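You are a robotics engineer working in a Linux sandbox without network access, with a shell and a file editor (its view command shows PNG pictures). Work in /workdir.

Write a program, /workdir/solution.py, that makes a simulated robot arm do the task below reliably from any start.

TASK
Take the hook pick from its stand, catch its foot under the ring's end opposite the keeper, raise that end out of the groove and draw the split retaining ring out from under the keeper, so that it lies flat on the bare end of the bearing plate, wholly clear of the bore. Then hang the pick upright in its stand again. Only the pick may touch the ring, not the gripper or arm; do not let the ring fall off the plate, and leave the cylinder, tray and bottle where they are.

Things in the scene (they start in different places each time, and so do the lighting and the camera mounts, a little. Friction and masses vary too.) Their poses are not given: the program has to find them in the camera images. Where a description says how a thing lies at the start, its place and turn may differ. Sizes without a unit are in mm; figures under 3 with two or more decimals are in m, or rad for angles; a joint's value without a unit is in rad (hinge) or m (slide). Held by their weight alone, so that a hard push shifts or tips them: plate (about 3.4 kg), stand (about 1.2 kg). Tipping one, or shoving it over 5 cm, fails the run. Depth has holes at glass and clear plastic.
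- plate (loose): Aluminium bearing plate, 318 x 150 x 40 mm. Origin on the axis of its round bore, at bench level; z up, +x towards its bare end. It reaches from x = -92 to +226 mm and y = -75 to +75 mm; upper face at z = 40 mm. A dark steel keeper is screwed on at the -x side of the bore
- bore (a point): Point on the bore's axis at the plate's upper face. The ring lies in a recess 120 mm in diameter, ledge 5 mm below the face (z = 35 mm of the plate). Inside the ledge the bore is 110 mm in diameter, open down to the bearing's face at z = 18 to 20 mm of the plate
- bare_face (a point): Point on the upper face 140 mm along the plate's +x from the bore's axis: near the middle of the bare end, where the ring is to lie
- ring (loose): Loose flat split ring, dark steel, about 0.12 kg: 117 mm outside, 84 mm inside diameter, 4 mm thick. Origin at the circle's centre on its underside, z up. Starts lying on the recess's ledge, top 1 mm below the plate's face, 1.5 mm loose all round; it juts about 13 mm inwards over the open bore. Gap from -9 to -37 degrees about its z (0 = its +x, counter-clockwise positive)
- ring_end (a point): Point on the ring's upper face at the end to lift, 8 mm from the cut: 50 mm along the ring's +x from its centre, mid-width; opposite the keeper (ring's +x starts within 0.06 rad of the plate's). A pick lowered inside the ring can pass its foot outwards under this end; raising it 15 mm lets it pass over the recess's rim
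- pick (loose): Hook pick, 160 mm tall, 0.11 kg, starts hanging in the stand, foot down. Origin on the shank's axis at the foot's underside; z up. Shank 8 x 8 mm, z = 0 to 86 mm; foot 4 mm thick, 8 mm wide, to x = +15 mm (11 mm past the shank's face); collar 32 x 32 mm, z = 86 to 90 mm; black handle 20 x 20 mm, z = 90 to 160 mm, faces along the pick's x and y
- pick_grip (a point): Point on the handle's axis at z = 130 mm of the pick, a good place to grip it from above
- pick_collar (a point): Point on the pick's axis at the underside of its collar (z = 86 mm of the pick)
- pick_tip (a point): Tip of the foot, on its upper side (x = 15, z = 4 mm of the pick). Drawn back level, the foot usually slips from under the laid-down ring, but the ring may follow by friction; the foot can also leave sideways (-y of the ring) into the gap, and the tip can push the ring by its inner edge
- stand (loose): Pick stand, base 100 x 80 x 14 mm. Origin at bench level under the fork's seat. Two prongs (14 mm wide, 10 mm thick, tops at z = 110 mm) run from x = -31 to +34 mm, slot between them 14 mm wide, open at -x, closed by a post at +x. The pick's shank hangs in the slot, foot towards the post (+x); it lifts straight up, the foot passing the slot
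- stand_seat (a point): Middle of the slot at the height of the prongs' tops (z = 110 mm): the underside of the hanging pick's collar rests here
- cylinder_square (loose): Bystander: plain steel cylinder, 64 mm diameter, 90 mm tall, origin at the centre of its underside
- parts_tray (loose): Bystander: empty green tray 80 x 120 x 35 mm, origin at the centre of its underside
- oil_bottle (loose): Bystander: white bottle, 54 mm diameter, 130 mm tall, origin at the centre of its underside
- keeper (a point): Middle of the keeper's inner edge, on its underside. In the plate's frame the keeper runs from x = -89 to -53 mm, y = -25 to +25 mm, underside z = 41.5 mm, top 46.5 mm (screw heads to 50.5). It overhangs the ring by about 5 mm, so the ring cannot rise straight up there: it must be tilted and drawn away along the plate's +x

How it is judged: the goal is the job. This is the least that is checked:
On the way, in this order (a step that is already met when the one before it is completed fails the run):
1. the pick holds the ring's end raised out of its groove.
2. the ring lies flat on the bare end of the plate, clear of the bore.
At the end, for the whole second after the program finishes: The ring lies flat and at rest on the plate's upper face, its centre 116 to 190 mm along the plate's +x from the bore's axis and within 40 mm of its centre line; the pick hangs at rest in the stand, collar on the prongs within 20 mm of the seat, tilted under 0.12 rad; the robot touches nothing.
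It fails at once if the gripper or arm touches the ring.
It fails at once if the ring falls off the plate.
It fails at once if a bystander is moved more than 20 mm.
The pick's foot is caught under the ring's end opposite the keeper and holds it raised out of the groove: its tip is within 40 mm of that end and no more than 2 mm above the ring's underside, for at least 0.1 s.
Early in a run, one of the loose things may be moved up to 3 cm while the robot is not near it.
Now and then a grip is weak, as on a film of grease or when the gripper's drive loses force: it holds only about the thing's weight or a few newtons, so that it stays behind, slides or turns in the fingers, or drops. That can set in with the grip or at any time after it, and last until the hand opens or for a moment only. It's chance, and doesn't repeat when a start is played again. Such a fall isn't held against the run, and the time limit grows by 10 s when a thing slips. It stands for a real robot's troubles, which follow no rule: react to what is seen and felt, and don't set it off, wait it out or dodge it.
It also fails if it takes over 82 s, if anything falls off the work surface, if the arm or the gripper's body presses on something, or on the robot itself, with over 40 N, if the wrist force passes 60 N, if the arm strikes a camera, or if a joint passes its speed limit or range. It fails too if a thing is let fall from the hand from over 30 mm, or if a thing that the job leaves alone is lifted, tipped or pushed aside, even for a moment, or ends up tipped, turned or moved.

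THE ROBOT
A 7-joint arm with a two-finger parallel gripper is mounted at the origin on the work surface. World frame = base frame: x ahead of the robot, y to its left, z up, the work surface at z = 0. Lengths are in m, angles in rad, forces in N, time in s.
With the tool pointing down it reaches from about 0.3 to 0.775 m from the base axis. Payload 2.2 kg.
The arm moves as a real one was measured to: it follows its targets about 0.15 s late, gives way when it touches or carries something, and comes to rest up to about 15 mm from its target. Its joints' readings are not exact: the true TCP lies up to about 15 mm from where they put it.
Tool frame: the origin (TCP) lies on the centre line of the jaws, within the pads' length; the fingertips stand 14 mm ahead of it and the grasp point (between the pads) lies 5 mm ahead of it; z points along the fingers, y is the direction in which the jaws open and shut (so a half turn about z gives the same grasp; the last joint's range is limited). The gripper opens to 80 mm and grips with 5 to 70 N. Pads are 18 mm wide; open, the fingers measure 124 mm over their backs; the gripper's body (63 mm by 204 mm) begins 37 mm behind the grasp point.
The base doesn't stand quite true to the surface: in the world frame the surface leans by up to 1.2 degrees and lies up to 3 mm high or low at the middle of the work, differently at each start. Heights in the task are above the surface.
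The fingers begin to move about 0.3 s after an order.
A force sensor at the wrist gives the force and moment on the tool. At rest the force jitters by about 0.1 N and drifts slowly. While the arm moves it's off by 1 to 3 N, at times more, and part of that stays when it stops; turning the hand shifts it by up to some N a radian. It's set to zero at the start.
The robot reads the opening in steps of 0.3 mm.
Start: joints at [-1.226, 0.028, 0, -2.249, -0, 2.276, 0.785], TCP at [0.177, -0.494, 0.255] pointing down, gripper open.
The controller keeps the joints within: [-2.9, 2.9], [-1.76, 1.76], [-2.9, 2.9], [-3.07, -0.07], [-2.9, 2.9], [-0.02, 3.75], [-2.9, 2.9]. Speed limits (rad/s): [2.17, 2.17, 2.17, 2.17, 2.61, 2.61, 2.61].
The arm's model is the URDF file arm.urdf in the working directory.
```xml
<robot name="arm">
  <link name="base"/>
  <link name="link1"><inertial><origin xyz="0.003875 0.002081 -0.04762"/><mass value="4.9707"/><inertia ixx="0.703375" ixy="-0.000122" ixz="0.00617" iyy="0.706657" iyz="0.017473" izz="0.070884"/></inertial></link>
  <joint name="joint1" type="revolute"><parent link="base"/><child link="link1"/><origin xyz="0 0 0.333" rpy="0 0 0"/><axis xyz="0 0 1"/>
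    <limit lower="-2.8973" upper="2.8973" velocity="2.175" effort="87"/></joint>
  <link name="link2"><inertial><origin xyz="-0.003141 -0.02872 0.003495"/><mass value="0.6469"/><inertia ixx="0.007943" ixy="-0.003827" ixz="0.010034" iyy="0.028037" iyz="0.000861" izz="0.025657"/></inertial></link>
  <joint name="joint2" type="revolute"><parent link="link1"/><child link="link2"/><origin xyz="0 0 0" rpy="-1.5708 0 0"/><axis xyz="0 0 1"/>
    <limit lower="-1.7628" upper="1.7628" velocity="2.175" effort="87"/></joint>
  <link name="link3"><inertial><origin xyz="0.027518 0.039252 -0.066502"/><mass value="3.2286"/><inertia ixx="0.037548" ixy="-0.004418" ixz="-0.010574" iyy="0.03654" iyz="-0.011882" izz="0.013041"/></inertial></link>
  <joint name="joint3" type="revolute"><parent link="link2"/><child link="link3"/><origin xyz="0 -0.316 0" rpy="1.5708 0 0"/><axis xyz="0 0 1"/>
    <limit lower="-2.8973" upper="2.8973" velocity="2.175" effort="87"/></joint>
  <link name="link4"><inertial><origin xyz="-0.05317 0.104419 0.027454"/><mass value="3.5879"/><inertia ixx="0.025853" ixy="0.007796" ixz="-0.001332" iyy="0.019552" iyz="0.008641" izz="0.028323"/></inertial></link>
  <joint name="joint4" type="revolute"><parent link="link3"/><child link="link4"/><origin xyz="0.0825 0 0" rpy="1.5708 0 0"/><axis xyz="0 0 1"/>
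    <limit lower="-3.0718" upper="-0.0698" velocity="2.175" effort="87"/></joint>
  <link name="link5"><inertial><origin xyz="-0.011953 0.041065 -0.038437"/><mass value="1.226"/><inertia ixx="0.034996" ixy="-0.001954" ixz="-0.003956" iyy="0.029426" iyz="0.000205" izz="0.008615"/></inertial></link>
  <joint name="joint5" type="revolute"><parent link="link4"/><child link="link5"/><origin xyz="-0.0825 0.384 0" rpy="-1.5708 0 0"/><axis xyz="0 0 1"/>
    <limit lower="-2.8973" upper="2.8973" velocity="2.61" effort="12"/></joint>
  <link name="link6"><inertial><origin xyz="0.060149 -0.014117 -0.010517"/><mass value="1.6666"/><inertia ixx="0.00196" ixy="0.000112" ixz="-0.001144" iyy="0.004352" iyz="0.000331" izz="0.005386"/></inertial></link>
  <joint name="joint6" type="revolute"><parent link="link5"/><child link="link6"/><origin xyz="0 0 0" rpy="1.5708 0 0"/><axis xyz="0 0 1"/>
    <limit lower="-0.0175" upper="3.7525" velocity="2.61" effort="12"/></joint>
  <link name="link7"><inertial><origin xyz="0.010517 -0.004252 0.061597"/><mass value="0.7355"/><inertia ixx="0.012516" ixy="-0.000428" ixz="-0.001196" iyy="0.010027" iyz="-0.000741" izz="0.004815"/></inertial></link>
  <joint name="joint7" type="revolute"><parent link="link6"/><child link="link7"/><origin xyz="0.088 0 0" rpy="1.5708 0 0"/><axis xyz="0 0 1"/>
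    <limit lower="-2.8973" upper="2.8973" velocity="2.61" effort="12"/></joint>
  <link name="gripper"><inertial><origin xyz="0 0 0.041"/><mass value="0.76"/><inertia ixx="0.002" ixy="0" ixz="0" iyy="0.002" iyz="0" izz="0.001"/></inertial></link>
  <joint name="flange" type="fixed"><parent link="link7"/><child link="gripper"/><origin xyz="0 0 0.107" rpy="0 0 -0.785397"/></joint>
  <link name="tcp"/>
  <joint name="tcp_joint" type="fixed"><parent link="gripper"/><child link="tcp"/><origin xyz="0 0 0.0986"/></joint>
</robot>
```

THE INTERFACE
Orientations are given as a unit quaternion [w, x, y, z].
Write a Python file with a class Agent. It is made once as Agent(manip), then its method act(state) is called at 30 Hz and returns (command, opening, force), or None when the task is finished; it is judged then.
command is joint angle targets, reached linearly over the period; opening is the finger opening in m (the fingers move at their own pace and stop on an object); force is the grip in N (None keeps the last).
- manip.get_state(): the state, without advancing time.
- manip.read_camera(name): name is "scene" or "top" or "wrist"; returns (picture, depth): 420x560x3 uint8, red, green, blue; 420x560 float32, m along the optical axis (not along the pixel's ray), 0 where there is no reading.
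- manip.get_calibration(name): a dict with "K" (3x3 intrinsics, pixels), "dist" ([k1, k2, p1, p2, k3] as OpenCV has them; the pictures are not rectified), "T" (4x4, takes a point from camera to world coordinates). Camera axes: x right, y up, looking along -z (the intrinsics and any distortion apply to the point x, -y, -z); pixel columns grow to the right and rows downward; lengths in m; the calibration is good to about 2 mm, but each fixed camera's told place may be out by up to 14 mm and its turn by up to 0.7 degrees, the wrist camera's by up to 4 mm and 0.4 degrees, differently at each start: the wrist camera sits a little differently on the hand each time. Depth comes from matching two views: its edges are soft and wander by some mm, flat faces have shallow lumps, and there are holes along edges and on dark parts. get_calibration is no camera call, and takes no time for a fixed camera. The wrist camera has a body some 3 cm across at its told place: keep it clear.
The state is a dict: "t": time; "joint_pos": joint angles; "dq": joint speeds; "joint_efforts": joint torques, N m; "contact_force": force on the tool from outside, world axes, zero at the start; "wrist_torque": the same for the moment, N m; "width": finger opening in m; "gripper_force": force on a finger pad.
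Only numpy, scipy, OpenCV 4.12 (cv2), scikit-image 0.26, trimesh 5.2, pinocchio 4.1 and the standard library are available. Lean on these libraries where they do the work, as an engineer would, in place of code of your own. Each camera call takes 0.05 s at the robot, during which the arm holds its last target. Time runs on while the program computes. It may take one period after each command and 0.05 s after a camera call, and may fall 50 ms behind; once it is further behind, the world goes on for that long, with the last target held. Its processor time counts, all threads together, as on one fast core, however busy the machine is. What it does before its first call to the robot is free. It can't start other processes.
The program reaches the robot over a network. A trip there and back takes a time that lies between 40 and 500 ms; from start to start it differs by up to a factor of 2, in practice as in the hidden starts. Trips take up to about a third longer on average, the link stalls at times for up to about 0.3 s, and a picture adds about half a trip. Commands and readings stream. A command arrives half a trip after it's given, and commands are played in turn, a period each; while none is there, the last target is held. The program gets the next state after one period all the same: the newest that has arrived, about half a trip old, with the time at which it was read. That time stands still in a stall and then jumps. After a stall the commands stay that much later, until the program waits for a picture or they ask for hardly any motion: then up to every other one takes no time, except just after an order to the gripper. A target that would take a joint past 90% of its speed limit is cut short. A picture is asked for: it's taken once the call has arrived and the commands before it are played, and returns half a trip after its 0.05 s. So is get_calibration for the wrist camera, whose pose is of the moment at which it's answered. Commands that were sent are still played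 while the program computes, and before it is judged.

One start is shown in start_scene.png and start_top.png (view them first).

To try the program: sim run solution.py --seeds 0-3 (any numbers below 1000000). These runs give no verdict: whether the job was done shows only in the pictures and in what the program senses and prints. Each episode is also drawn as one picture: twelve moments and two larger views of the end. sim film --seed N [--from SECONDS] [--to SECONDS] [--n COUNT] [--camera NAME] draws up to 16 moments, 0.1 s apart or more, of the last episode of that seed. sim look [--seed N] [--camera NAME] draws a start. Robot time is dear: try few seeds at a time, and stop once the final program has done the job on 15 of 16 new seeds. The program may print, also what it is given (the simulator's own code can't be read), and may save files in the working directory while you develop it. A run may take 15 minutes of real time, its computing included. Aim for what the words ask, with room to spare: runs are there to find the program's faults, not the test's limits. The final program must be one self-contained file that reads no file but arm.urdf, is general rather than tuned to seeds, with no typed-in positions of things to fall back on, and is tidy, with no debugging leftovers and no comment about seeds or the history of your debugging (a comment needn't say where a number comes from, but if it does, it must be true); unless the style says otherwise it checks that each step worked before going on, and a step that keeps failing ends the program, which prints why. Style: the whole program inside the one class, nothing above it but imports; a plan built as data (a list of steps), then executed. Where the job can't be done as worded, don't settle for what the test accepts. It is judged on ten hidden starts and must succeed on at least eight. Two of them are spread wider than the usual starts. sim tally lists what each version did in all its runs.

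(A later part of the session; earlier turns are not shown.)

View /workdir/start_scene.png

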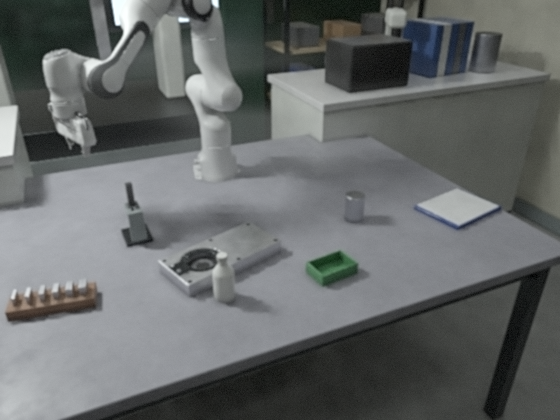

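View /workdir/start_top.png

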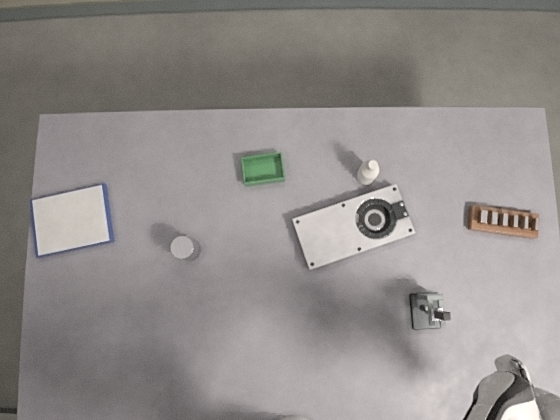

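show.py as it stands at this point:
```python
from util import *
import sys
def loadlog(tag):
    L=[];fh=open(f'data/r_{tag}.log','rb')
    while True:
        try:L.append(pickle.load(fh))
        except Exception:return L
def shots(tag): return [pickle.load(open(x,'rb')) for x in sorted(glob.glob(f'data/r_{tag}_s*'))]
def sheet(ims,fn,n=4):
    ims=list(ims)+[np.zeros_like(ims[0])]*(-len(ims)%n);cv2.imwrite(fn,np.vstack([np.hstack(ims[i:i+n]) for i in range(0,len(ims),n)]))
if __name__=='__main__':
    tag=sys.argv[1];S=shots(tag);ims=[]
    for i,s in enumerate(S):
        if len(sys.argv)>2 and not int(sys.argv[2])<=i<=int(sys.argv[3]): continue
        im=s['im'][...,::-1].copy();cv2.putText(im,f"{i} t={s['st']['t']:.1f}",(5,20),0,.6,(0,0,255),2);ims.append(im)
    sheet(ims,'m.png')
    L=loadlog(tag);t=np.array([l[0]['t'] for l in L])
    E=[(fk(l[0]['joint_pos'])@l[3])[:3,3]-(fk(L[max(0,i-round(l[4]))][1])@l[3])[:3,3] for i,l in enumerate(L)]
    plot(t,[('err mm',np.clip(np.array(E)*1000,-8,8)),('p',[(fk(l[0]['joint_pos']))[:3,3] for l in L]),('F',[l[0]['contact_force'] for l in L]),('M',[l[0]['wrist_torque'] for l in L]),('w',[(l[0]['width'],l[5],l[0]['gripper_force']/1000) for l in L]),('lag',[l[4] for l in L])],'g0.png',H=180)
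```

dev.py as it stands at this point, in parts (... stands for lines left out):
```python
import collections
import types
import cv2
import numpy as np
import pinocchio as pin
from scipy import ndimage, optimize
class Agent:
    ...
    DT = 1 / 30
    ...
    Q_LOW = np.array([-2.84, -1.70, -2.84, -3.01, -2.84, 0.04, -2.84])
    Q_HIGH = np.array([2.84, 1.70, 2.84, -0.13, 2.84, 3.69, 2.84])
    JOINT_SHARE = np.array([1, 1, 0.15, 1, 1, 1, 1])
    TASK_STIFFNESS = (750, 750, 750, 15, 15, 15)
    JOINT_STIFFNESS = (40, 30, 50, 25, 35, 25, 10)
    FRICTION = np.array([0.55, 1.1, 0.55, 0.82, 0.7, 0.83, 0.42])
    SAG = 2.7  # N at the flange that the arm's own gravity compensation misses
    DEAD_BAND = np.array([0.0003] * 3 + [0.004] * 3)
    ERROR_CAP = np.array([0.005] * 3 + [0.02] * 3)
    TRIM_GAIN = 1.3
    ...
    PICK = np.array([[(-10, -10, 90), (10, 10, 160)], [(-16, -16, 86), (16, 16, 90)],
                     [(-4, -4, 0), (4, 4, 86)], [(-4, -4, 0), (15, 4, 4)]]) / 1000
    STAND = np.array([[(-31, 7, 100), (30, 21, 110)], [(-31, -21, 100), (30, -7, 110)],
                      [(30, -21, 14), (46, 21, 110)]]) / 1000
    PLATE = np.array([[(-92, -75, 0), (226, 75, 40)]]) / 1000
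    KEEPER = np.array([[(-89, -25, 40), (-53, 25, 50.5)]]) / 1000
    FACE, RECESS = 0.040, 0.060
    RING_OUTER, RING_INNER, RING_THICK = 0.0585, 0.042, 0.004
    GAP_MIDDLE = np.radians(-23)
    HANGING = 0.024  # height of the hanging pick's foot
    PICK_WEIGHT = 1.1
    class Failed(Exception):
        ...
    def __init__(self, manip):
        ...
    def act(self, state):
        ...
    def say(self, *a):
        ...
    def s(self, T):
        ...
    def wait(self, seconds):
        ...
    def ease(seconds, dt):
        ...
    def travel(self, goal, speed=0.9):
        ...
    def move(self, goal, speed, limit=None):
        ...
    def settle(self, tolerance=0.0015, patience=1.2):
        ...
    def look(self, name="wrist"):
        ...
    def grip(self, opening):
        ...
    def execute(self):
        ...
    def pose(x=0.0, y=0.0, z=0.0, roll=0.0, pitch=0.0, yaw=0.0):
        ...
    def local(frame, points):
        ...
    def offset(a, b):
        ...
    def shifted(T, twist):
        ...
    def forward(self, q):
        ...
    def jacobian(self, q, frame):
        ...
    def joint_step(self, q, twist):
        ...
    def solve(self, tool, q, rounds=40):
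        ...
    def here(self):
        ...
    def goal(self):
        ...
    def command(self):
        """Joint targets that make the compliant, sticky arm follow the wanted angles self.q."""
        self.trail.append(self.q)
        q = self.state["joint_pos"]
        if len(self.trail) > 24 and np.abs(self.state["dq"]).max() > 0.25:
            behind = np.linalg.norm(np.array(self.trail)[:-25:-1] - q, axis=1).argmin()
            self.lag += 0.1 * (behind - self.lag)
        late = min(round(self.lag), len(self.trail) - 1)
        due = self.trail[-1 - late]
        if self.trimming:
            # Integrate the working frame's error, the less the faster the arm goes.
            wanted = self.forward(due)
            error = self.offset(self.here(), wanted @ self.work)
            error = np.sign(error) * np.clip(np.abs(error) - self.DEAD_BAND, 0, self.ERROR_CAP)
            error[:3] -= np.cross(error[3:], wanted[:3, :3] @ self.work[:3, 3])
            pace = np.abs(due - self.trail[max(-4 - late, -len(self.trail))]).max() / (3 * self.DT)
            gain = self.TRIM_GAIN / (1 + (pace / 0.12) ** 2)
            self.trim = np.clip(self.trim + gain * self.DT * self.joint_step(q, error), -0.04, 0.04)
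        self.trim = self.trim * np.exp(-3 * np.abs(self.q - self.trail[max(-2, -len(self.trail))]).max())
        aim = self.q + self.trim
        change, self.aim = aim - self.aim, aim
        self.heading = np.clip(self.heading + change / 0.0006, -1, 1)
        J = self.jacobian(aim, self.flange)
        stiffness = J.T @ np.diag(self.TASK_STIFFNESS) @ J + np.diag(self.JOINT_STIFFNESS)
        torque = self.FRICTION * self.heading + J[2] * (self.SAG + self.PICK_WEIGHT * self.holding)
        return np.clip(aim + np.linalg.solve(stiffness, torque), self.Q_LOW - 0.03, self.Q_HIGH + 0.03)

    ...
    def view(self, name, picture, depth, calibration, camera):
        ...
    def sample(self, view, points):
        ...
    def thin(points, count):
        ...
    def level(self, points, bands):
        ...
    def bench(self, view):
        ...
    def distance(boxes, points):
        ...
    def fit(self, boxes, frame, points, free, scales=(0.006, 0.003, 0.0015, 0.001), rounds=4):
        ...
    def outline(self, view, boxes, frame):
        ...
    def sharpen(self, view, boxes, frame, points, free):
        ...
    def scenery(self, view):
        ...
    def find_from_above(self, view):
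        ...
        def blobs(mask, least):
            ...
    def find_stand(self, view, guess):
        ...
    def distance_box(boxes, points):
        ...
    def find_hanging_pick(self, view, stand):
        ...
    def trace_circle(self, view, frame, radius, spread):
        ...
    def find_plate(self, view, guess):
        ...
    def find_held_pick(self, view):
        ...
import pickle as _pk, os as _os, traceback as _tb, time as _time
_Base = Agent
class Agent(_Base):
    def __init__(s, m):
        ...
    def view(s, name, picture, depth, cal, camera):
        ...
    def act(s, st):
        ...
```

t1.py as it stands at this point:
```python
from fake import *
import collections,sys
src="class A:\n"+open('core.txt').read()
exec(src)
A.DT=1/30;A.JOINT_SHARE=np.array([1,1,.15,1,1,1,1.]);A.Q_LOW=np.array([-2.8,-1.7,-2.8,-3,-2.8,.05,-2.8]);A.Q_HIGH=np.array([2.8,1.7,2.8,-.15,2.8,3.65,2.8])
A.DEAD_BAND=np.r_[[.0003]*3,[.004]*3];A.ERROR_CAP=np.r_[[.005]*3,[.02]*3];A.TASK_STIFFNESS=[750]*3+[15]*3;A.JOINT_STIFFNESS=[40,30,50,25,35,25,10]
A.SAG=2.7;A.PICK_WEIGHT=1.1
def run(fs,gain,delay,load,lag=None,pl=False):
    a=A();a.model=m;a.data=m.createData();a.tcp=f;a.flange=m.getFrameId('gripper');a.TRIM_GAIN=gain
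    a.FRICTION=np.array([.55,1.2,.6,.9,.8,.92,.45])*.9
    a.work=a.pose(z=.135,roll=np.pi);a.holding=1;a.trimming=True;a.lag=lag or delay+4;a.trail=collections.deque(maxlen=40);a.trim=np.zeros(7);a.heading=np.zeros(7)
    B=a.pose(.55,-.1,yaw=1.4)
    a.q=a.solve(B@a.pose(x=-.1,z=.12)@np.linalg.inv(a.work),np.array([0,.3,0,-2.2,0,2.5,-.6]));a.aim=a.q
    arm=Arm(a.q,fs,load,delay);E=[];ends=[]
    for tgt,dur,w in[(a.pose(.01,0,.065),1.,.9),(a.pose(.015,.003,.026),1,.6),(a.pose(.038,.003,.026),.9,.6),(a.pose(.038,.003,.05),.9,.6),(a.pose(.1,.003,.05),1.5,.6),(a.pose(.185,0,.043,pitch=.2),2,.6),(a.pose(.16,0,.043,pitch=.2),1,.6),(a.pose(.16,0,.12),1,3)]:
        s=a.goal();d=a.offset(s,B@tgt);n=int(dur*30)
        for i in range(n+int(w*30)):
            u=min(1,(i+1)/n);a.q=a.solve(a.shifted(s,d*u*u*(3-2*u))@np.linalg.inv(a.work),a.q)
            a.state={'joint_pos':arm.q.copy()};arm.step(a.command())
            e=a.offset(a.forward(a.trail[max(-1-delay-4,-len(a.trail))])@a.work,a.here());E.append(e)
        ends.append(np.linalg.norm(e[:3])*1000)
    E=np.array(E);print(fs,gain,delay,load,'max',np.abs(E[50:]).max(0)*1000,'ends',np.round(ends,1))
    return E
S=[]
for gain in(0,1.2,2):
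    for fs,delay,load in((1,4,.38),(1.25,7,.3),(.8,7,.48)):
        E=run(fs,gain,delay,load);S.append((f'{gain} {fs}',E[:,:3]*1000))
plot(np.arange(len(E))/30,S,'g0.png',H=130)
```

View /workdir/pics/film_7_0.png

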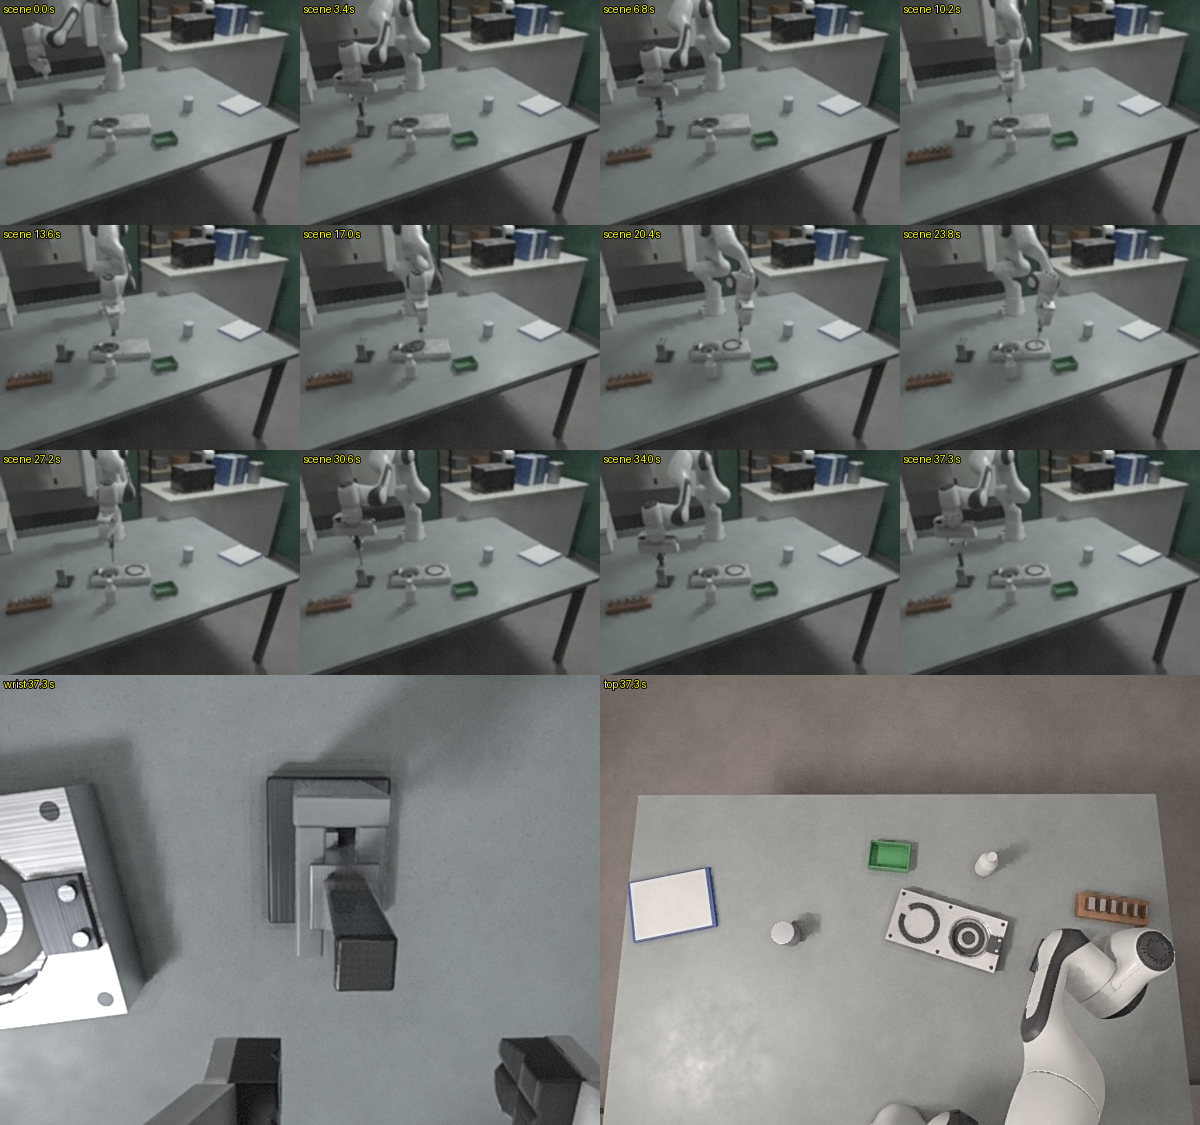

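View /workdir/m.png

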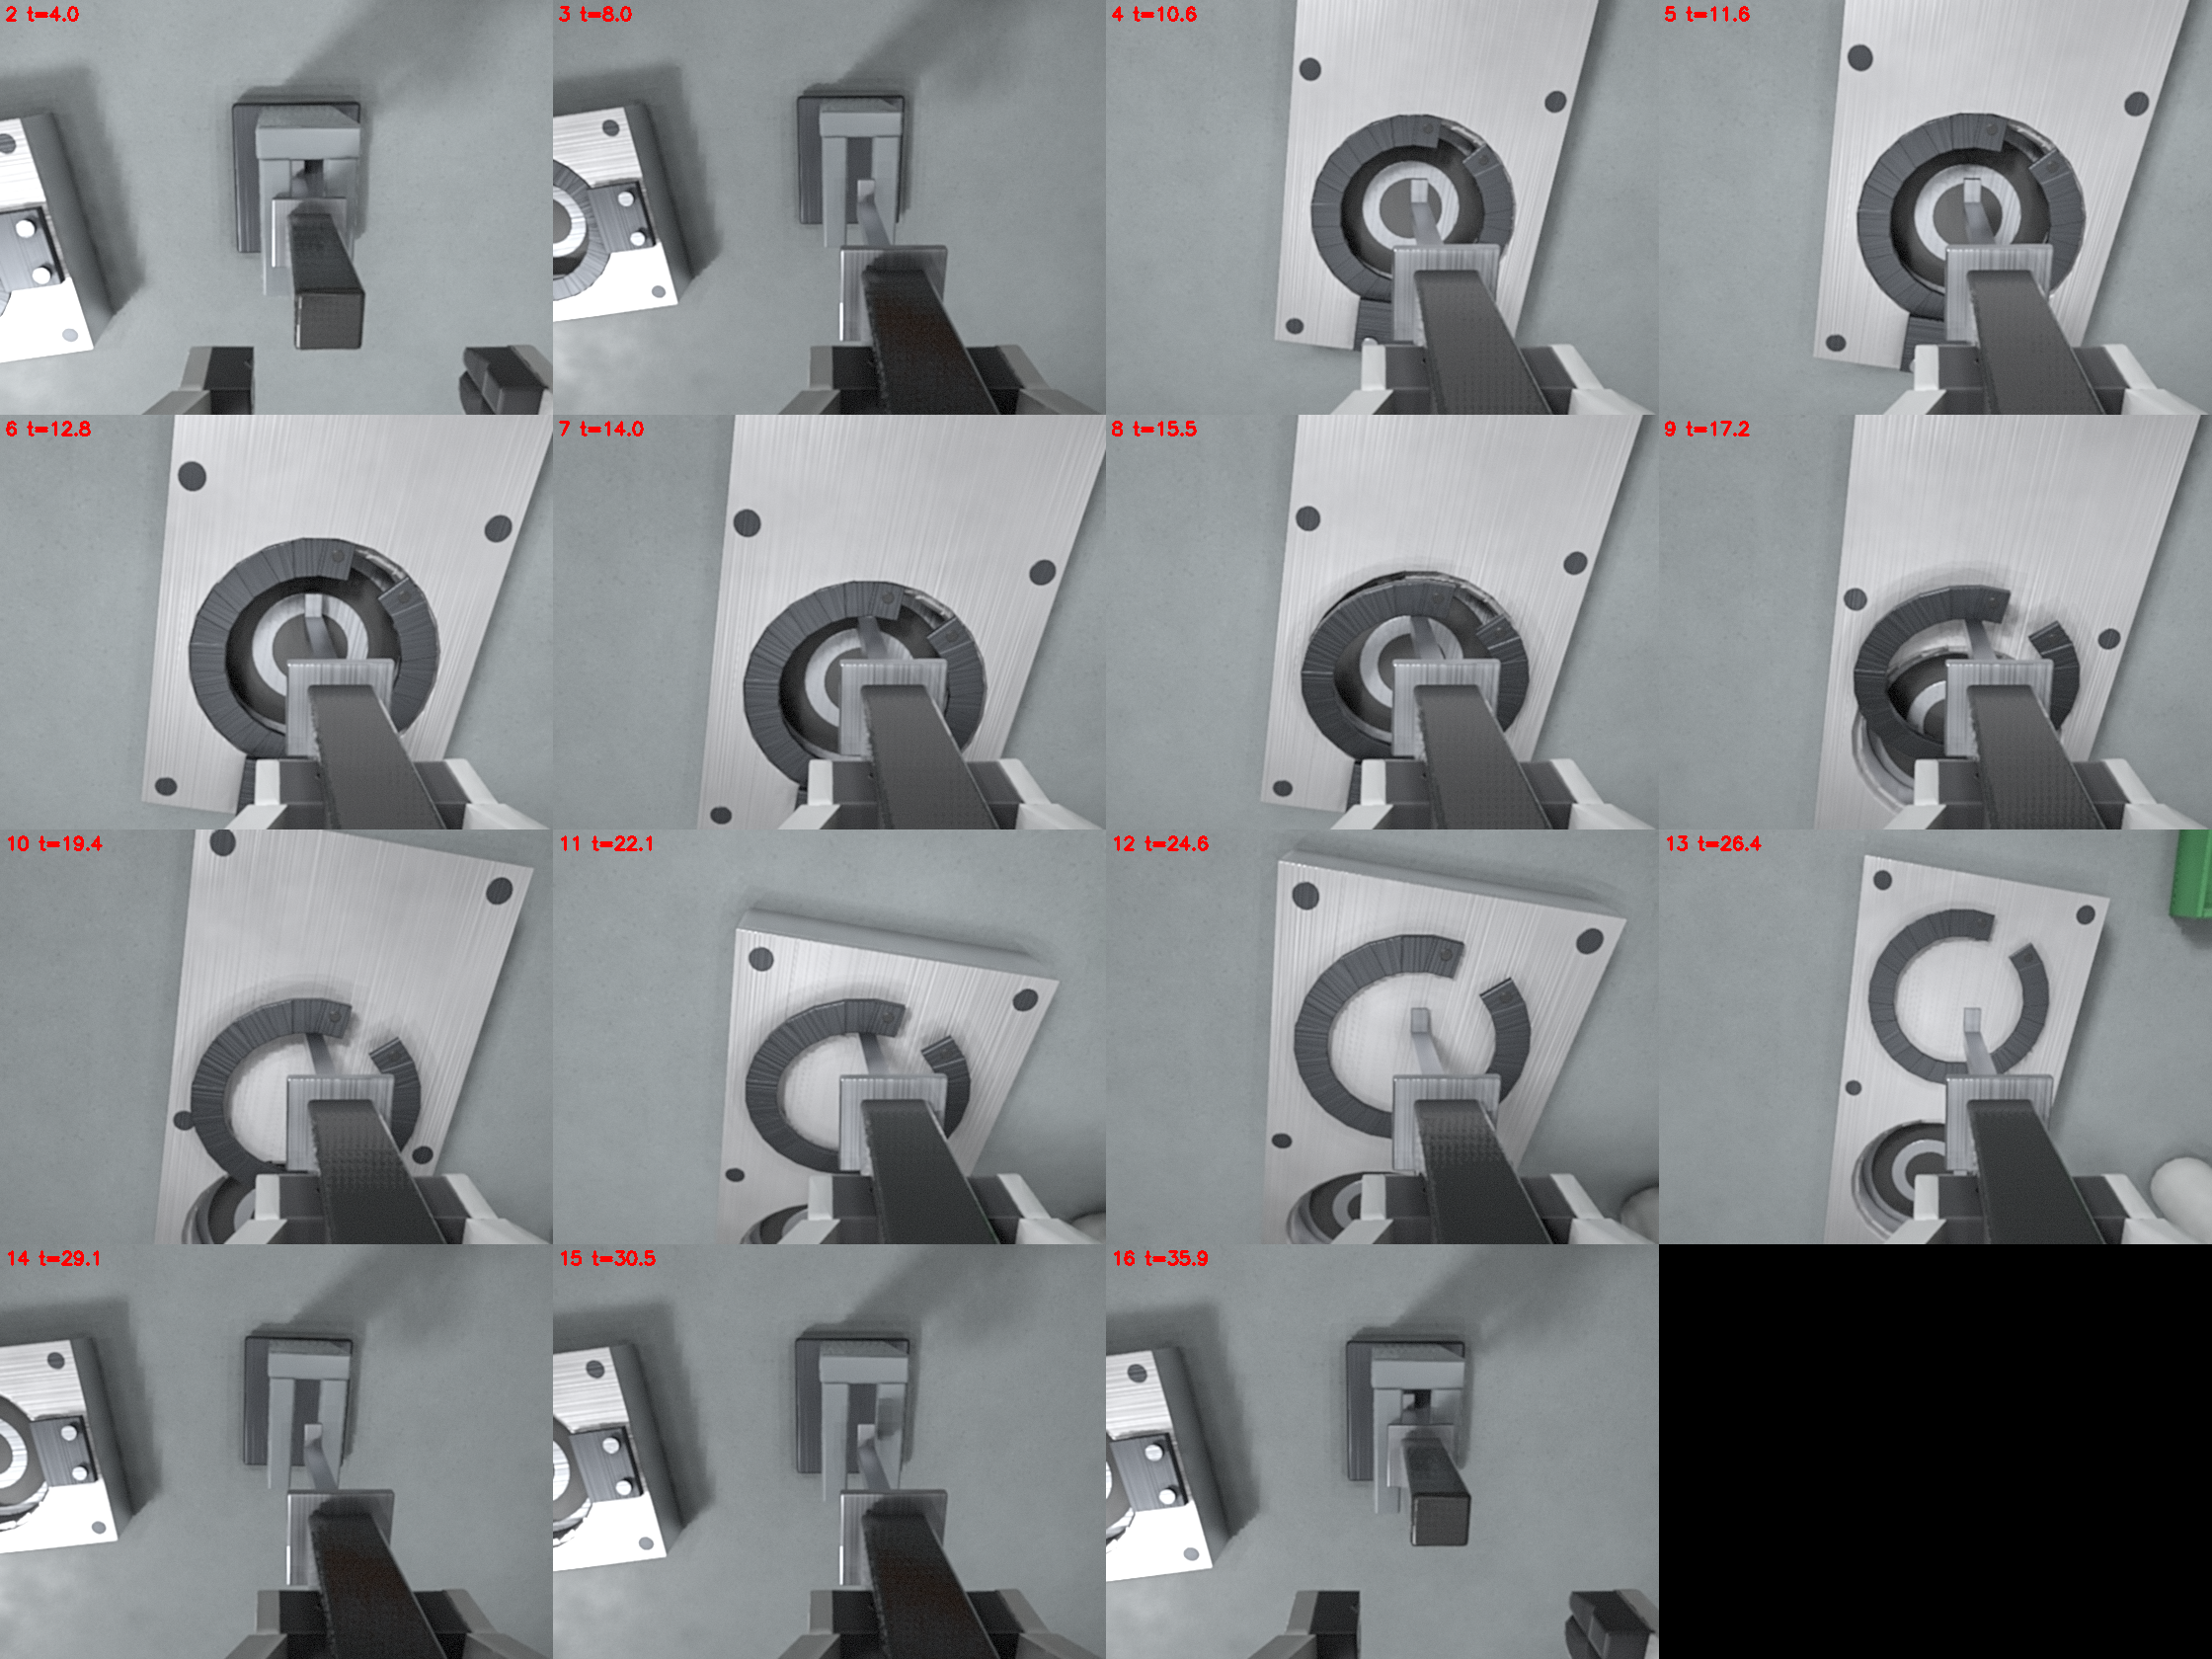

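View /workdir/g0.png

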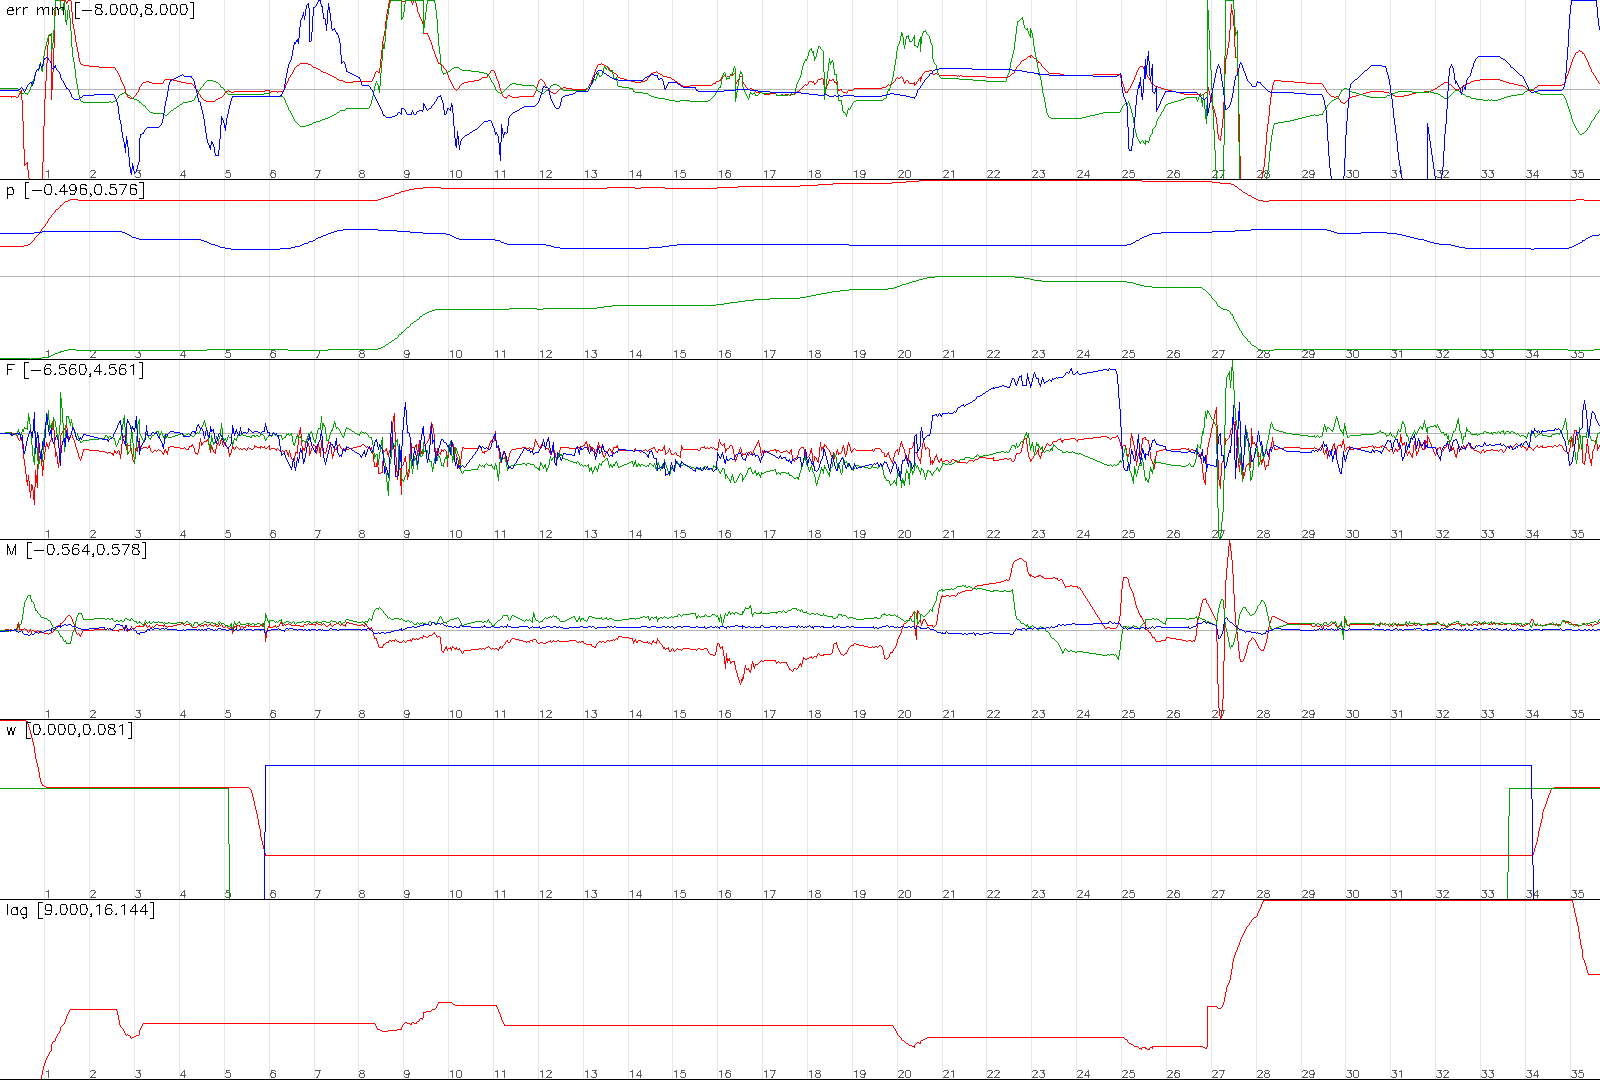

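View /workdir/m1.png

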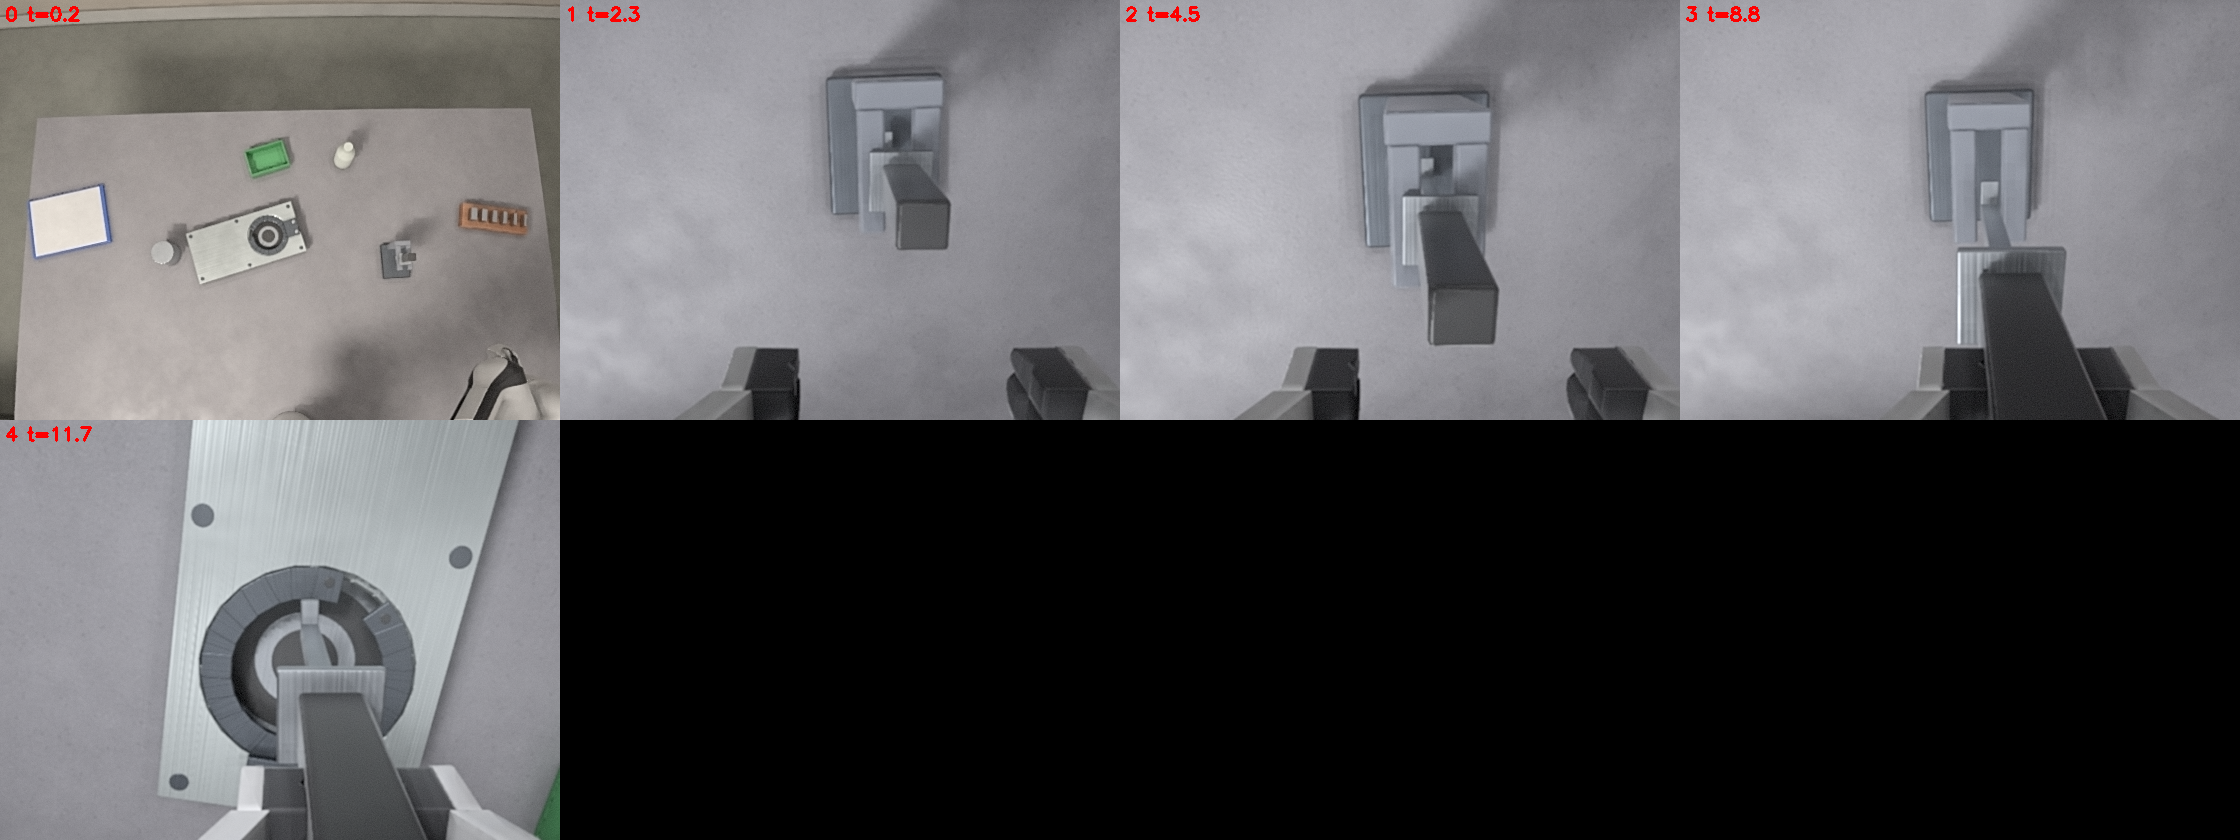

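```bash
cd /workdir; cat > a4.py <<'E'
from show import *
ims=[]
for tag in('16024_3930','16023_3931'):
    S=shots(tag)
    for i in(1,2):
        s=S[i];tool=fk(s['st']['joint_pos']);P=cloud(s['im'],s['dep'],dict(s['cal'],T=np.linalg.inv(tool)@s['cam']))*1000
        p=P[(s['dep']>0)&(P[...,2]<22)&(abs(P[...,0])<25)&(abs(P[...,1])>15)]
        out=[]
        for sg in(-1,1):
            q=p[p[:,1]*sg>0];x0=np.percentile(q[:,0],80);fr=q[(q[:,0]>x0-2)];tip=np.percentile(fr[:,2],98);t=fr[(fr[:,2]>tip-9)&(fr[:,2]<tip-2)]
            out+=[x0,np.median(t[:,0]),tip,*np.percentile(t[:,1],(3,50,97))]
        print(np.round(out,1),s['st']['width'])
        im=np.zeros((500,800,3),np.uint8);im[(200+p[:,2]*6).astype(int).clip(0,499),(400+p[:,1]*6).astype(int).clip(0,799)]=cv2.applyColorMap(np.clip(p[:,0]*10+100,0,255).astype(np.uint8)[:,None],cv2.COLORMAP_TURBO)[:,0];im[20::60,::3]=255;im[::3,40::60]=255;ims.append(im)
sheet(ims,'m.png',2)
E
python3 a4.py
python3 - <<'E'
s=open('core.txt').read()
s=s.replace('''        torque = self.FRICTION * self.heading + J[2] * (self.SAG + self.PICK_WEIGHT * self.holding)
        return np.clip(aim + np.linalg.solve(stiffness, torque), ''','''        damping = J.T @ np.diag(self.TASK_DAMPING) @ J + np.diag(self.JOINT_DAMPING)
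        speed = np.clip(change / self.DT, -0.5, 0.5)
        torque = (self.FRICTION * self.heading + J[2] * (self.SAG + self.PICK_WEIGHT * self.holding)
                  + (damping - self.EVEN_LAG * stiffness) @ speed)
        return np.clip(aim + np.linalg.solve(stiffness, torque), ''')
open('core.txt','w').write(s)
t=open('t1.py').read().replace("A.SAG=","A.TASK_DAMPING=[37]*3+[2]*3;A.JOINT_DAMPING=[4,6,5,5,3,2,1];A.SAG=").replace("for gain in(0,1.2,2):","for A.EVEN_LAG in(.09,.06):\n    gain=1.3").replace("arm.q.copy()}","arm.q.copy(),'dq':arm.v}").replace("-1-delay-4","-1-delay-3")
open('t1.py','w').write(t)
E
python3 t1.py
```

View /workdir/m.png

```text
[  6.7   6.4   7.8 -37.  -31.  -24.7   6.4   6.3   8.7  26.   32.1  39. ] 0.050064
[  6.7   6.5   7.7 -37.2 -30.9 -24.6   6.5   6.4   8.4  26.   31.9  38.8] 0.050064
[  7.4   7.    8.1 -41.2 -35.2 -29.    7.2   7.    8.5  21.4  27.6  34.6] 0.050064
[  7.4   7.1   7.9 -41.2 -35.2 -28.8   7.2   7.    8.4  21.4  27.8  34.6] 0.050064
1 1.3 4 0.38 max [1.5921 2.4224 4.4856 7.615  4.1717 2.9193] ends [1.2 0.5 0.6 1.2 0.4 0.9 0.7 0.3]
1.25 1.3 7 0.3 max [ 3.6821  2.5262  4.2501 16.8032  9.7402  9.698 ] ends [0.9 0.7 1.1 1.9 0.8 1.3 1.2 0.3]
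0.8 1.3 7 0.48 max [2.4964 2.4738 4.5873 4.8707 6.5046 4.9345] ends [1.5 1.5 0.8 1.  0.6 1.  0.9 0.4]
1 1.3 4 0.38 max [1.5209 1.7299 2.556  2.0231 2.8987 2.9936] ends [1.5 0.3 0.8 0.7 0.6 0.8 0.8 0.5]
1.25 1.3 7 0.3 max [ 3.6367  2.1106  2.8946 10.2694  9.6877  9.3927] ends [1.1 0.8 1.1 1.7 0.8 1.2 1.3 0.4]
0.8 1.3 7 0.48 max [2.5185 1.9737 2.2011 4.5776 6.4205 5.8472] ends [2.1 1.6 0.8 1.2 0.6 1.  1.  0.6]
```

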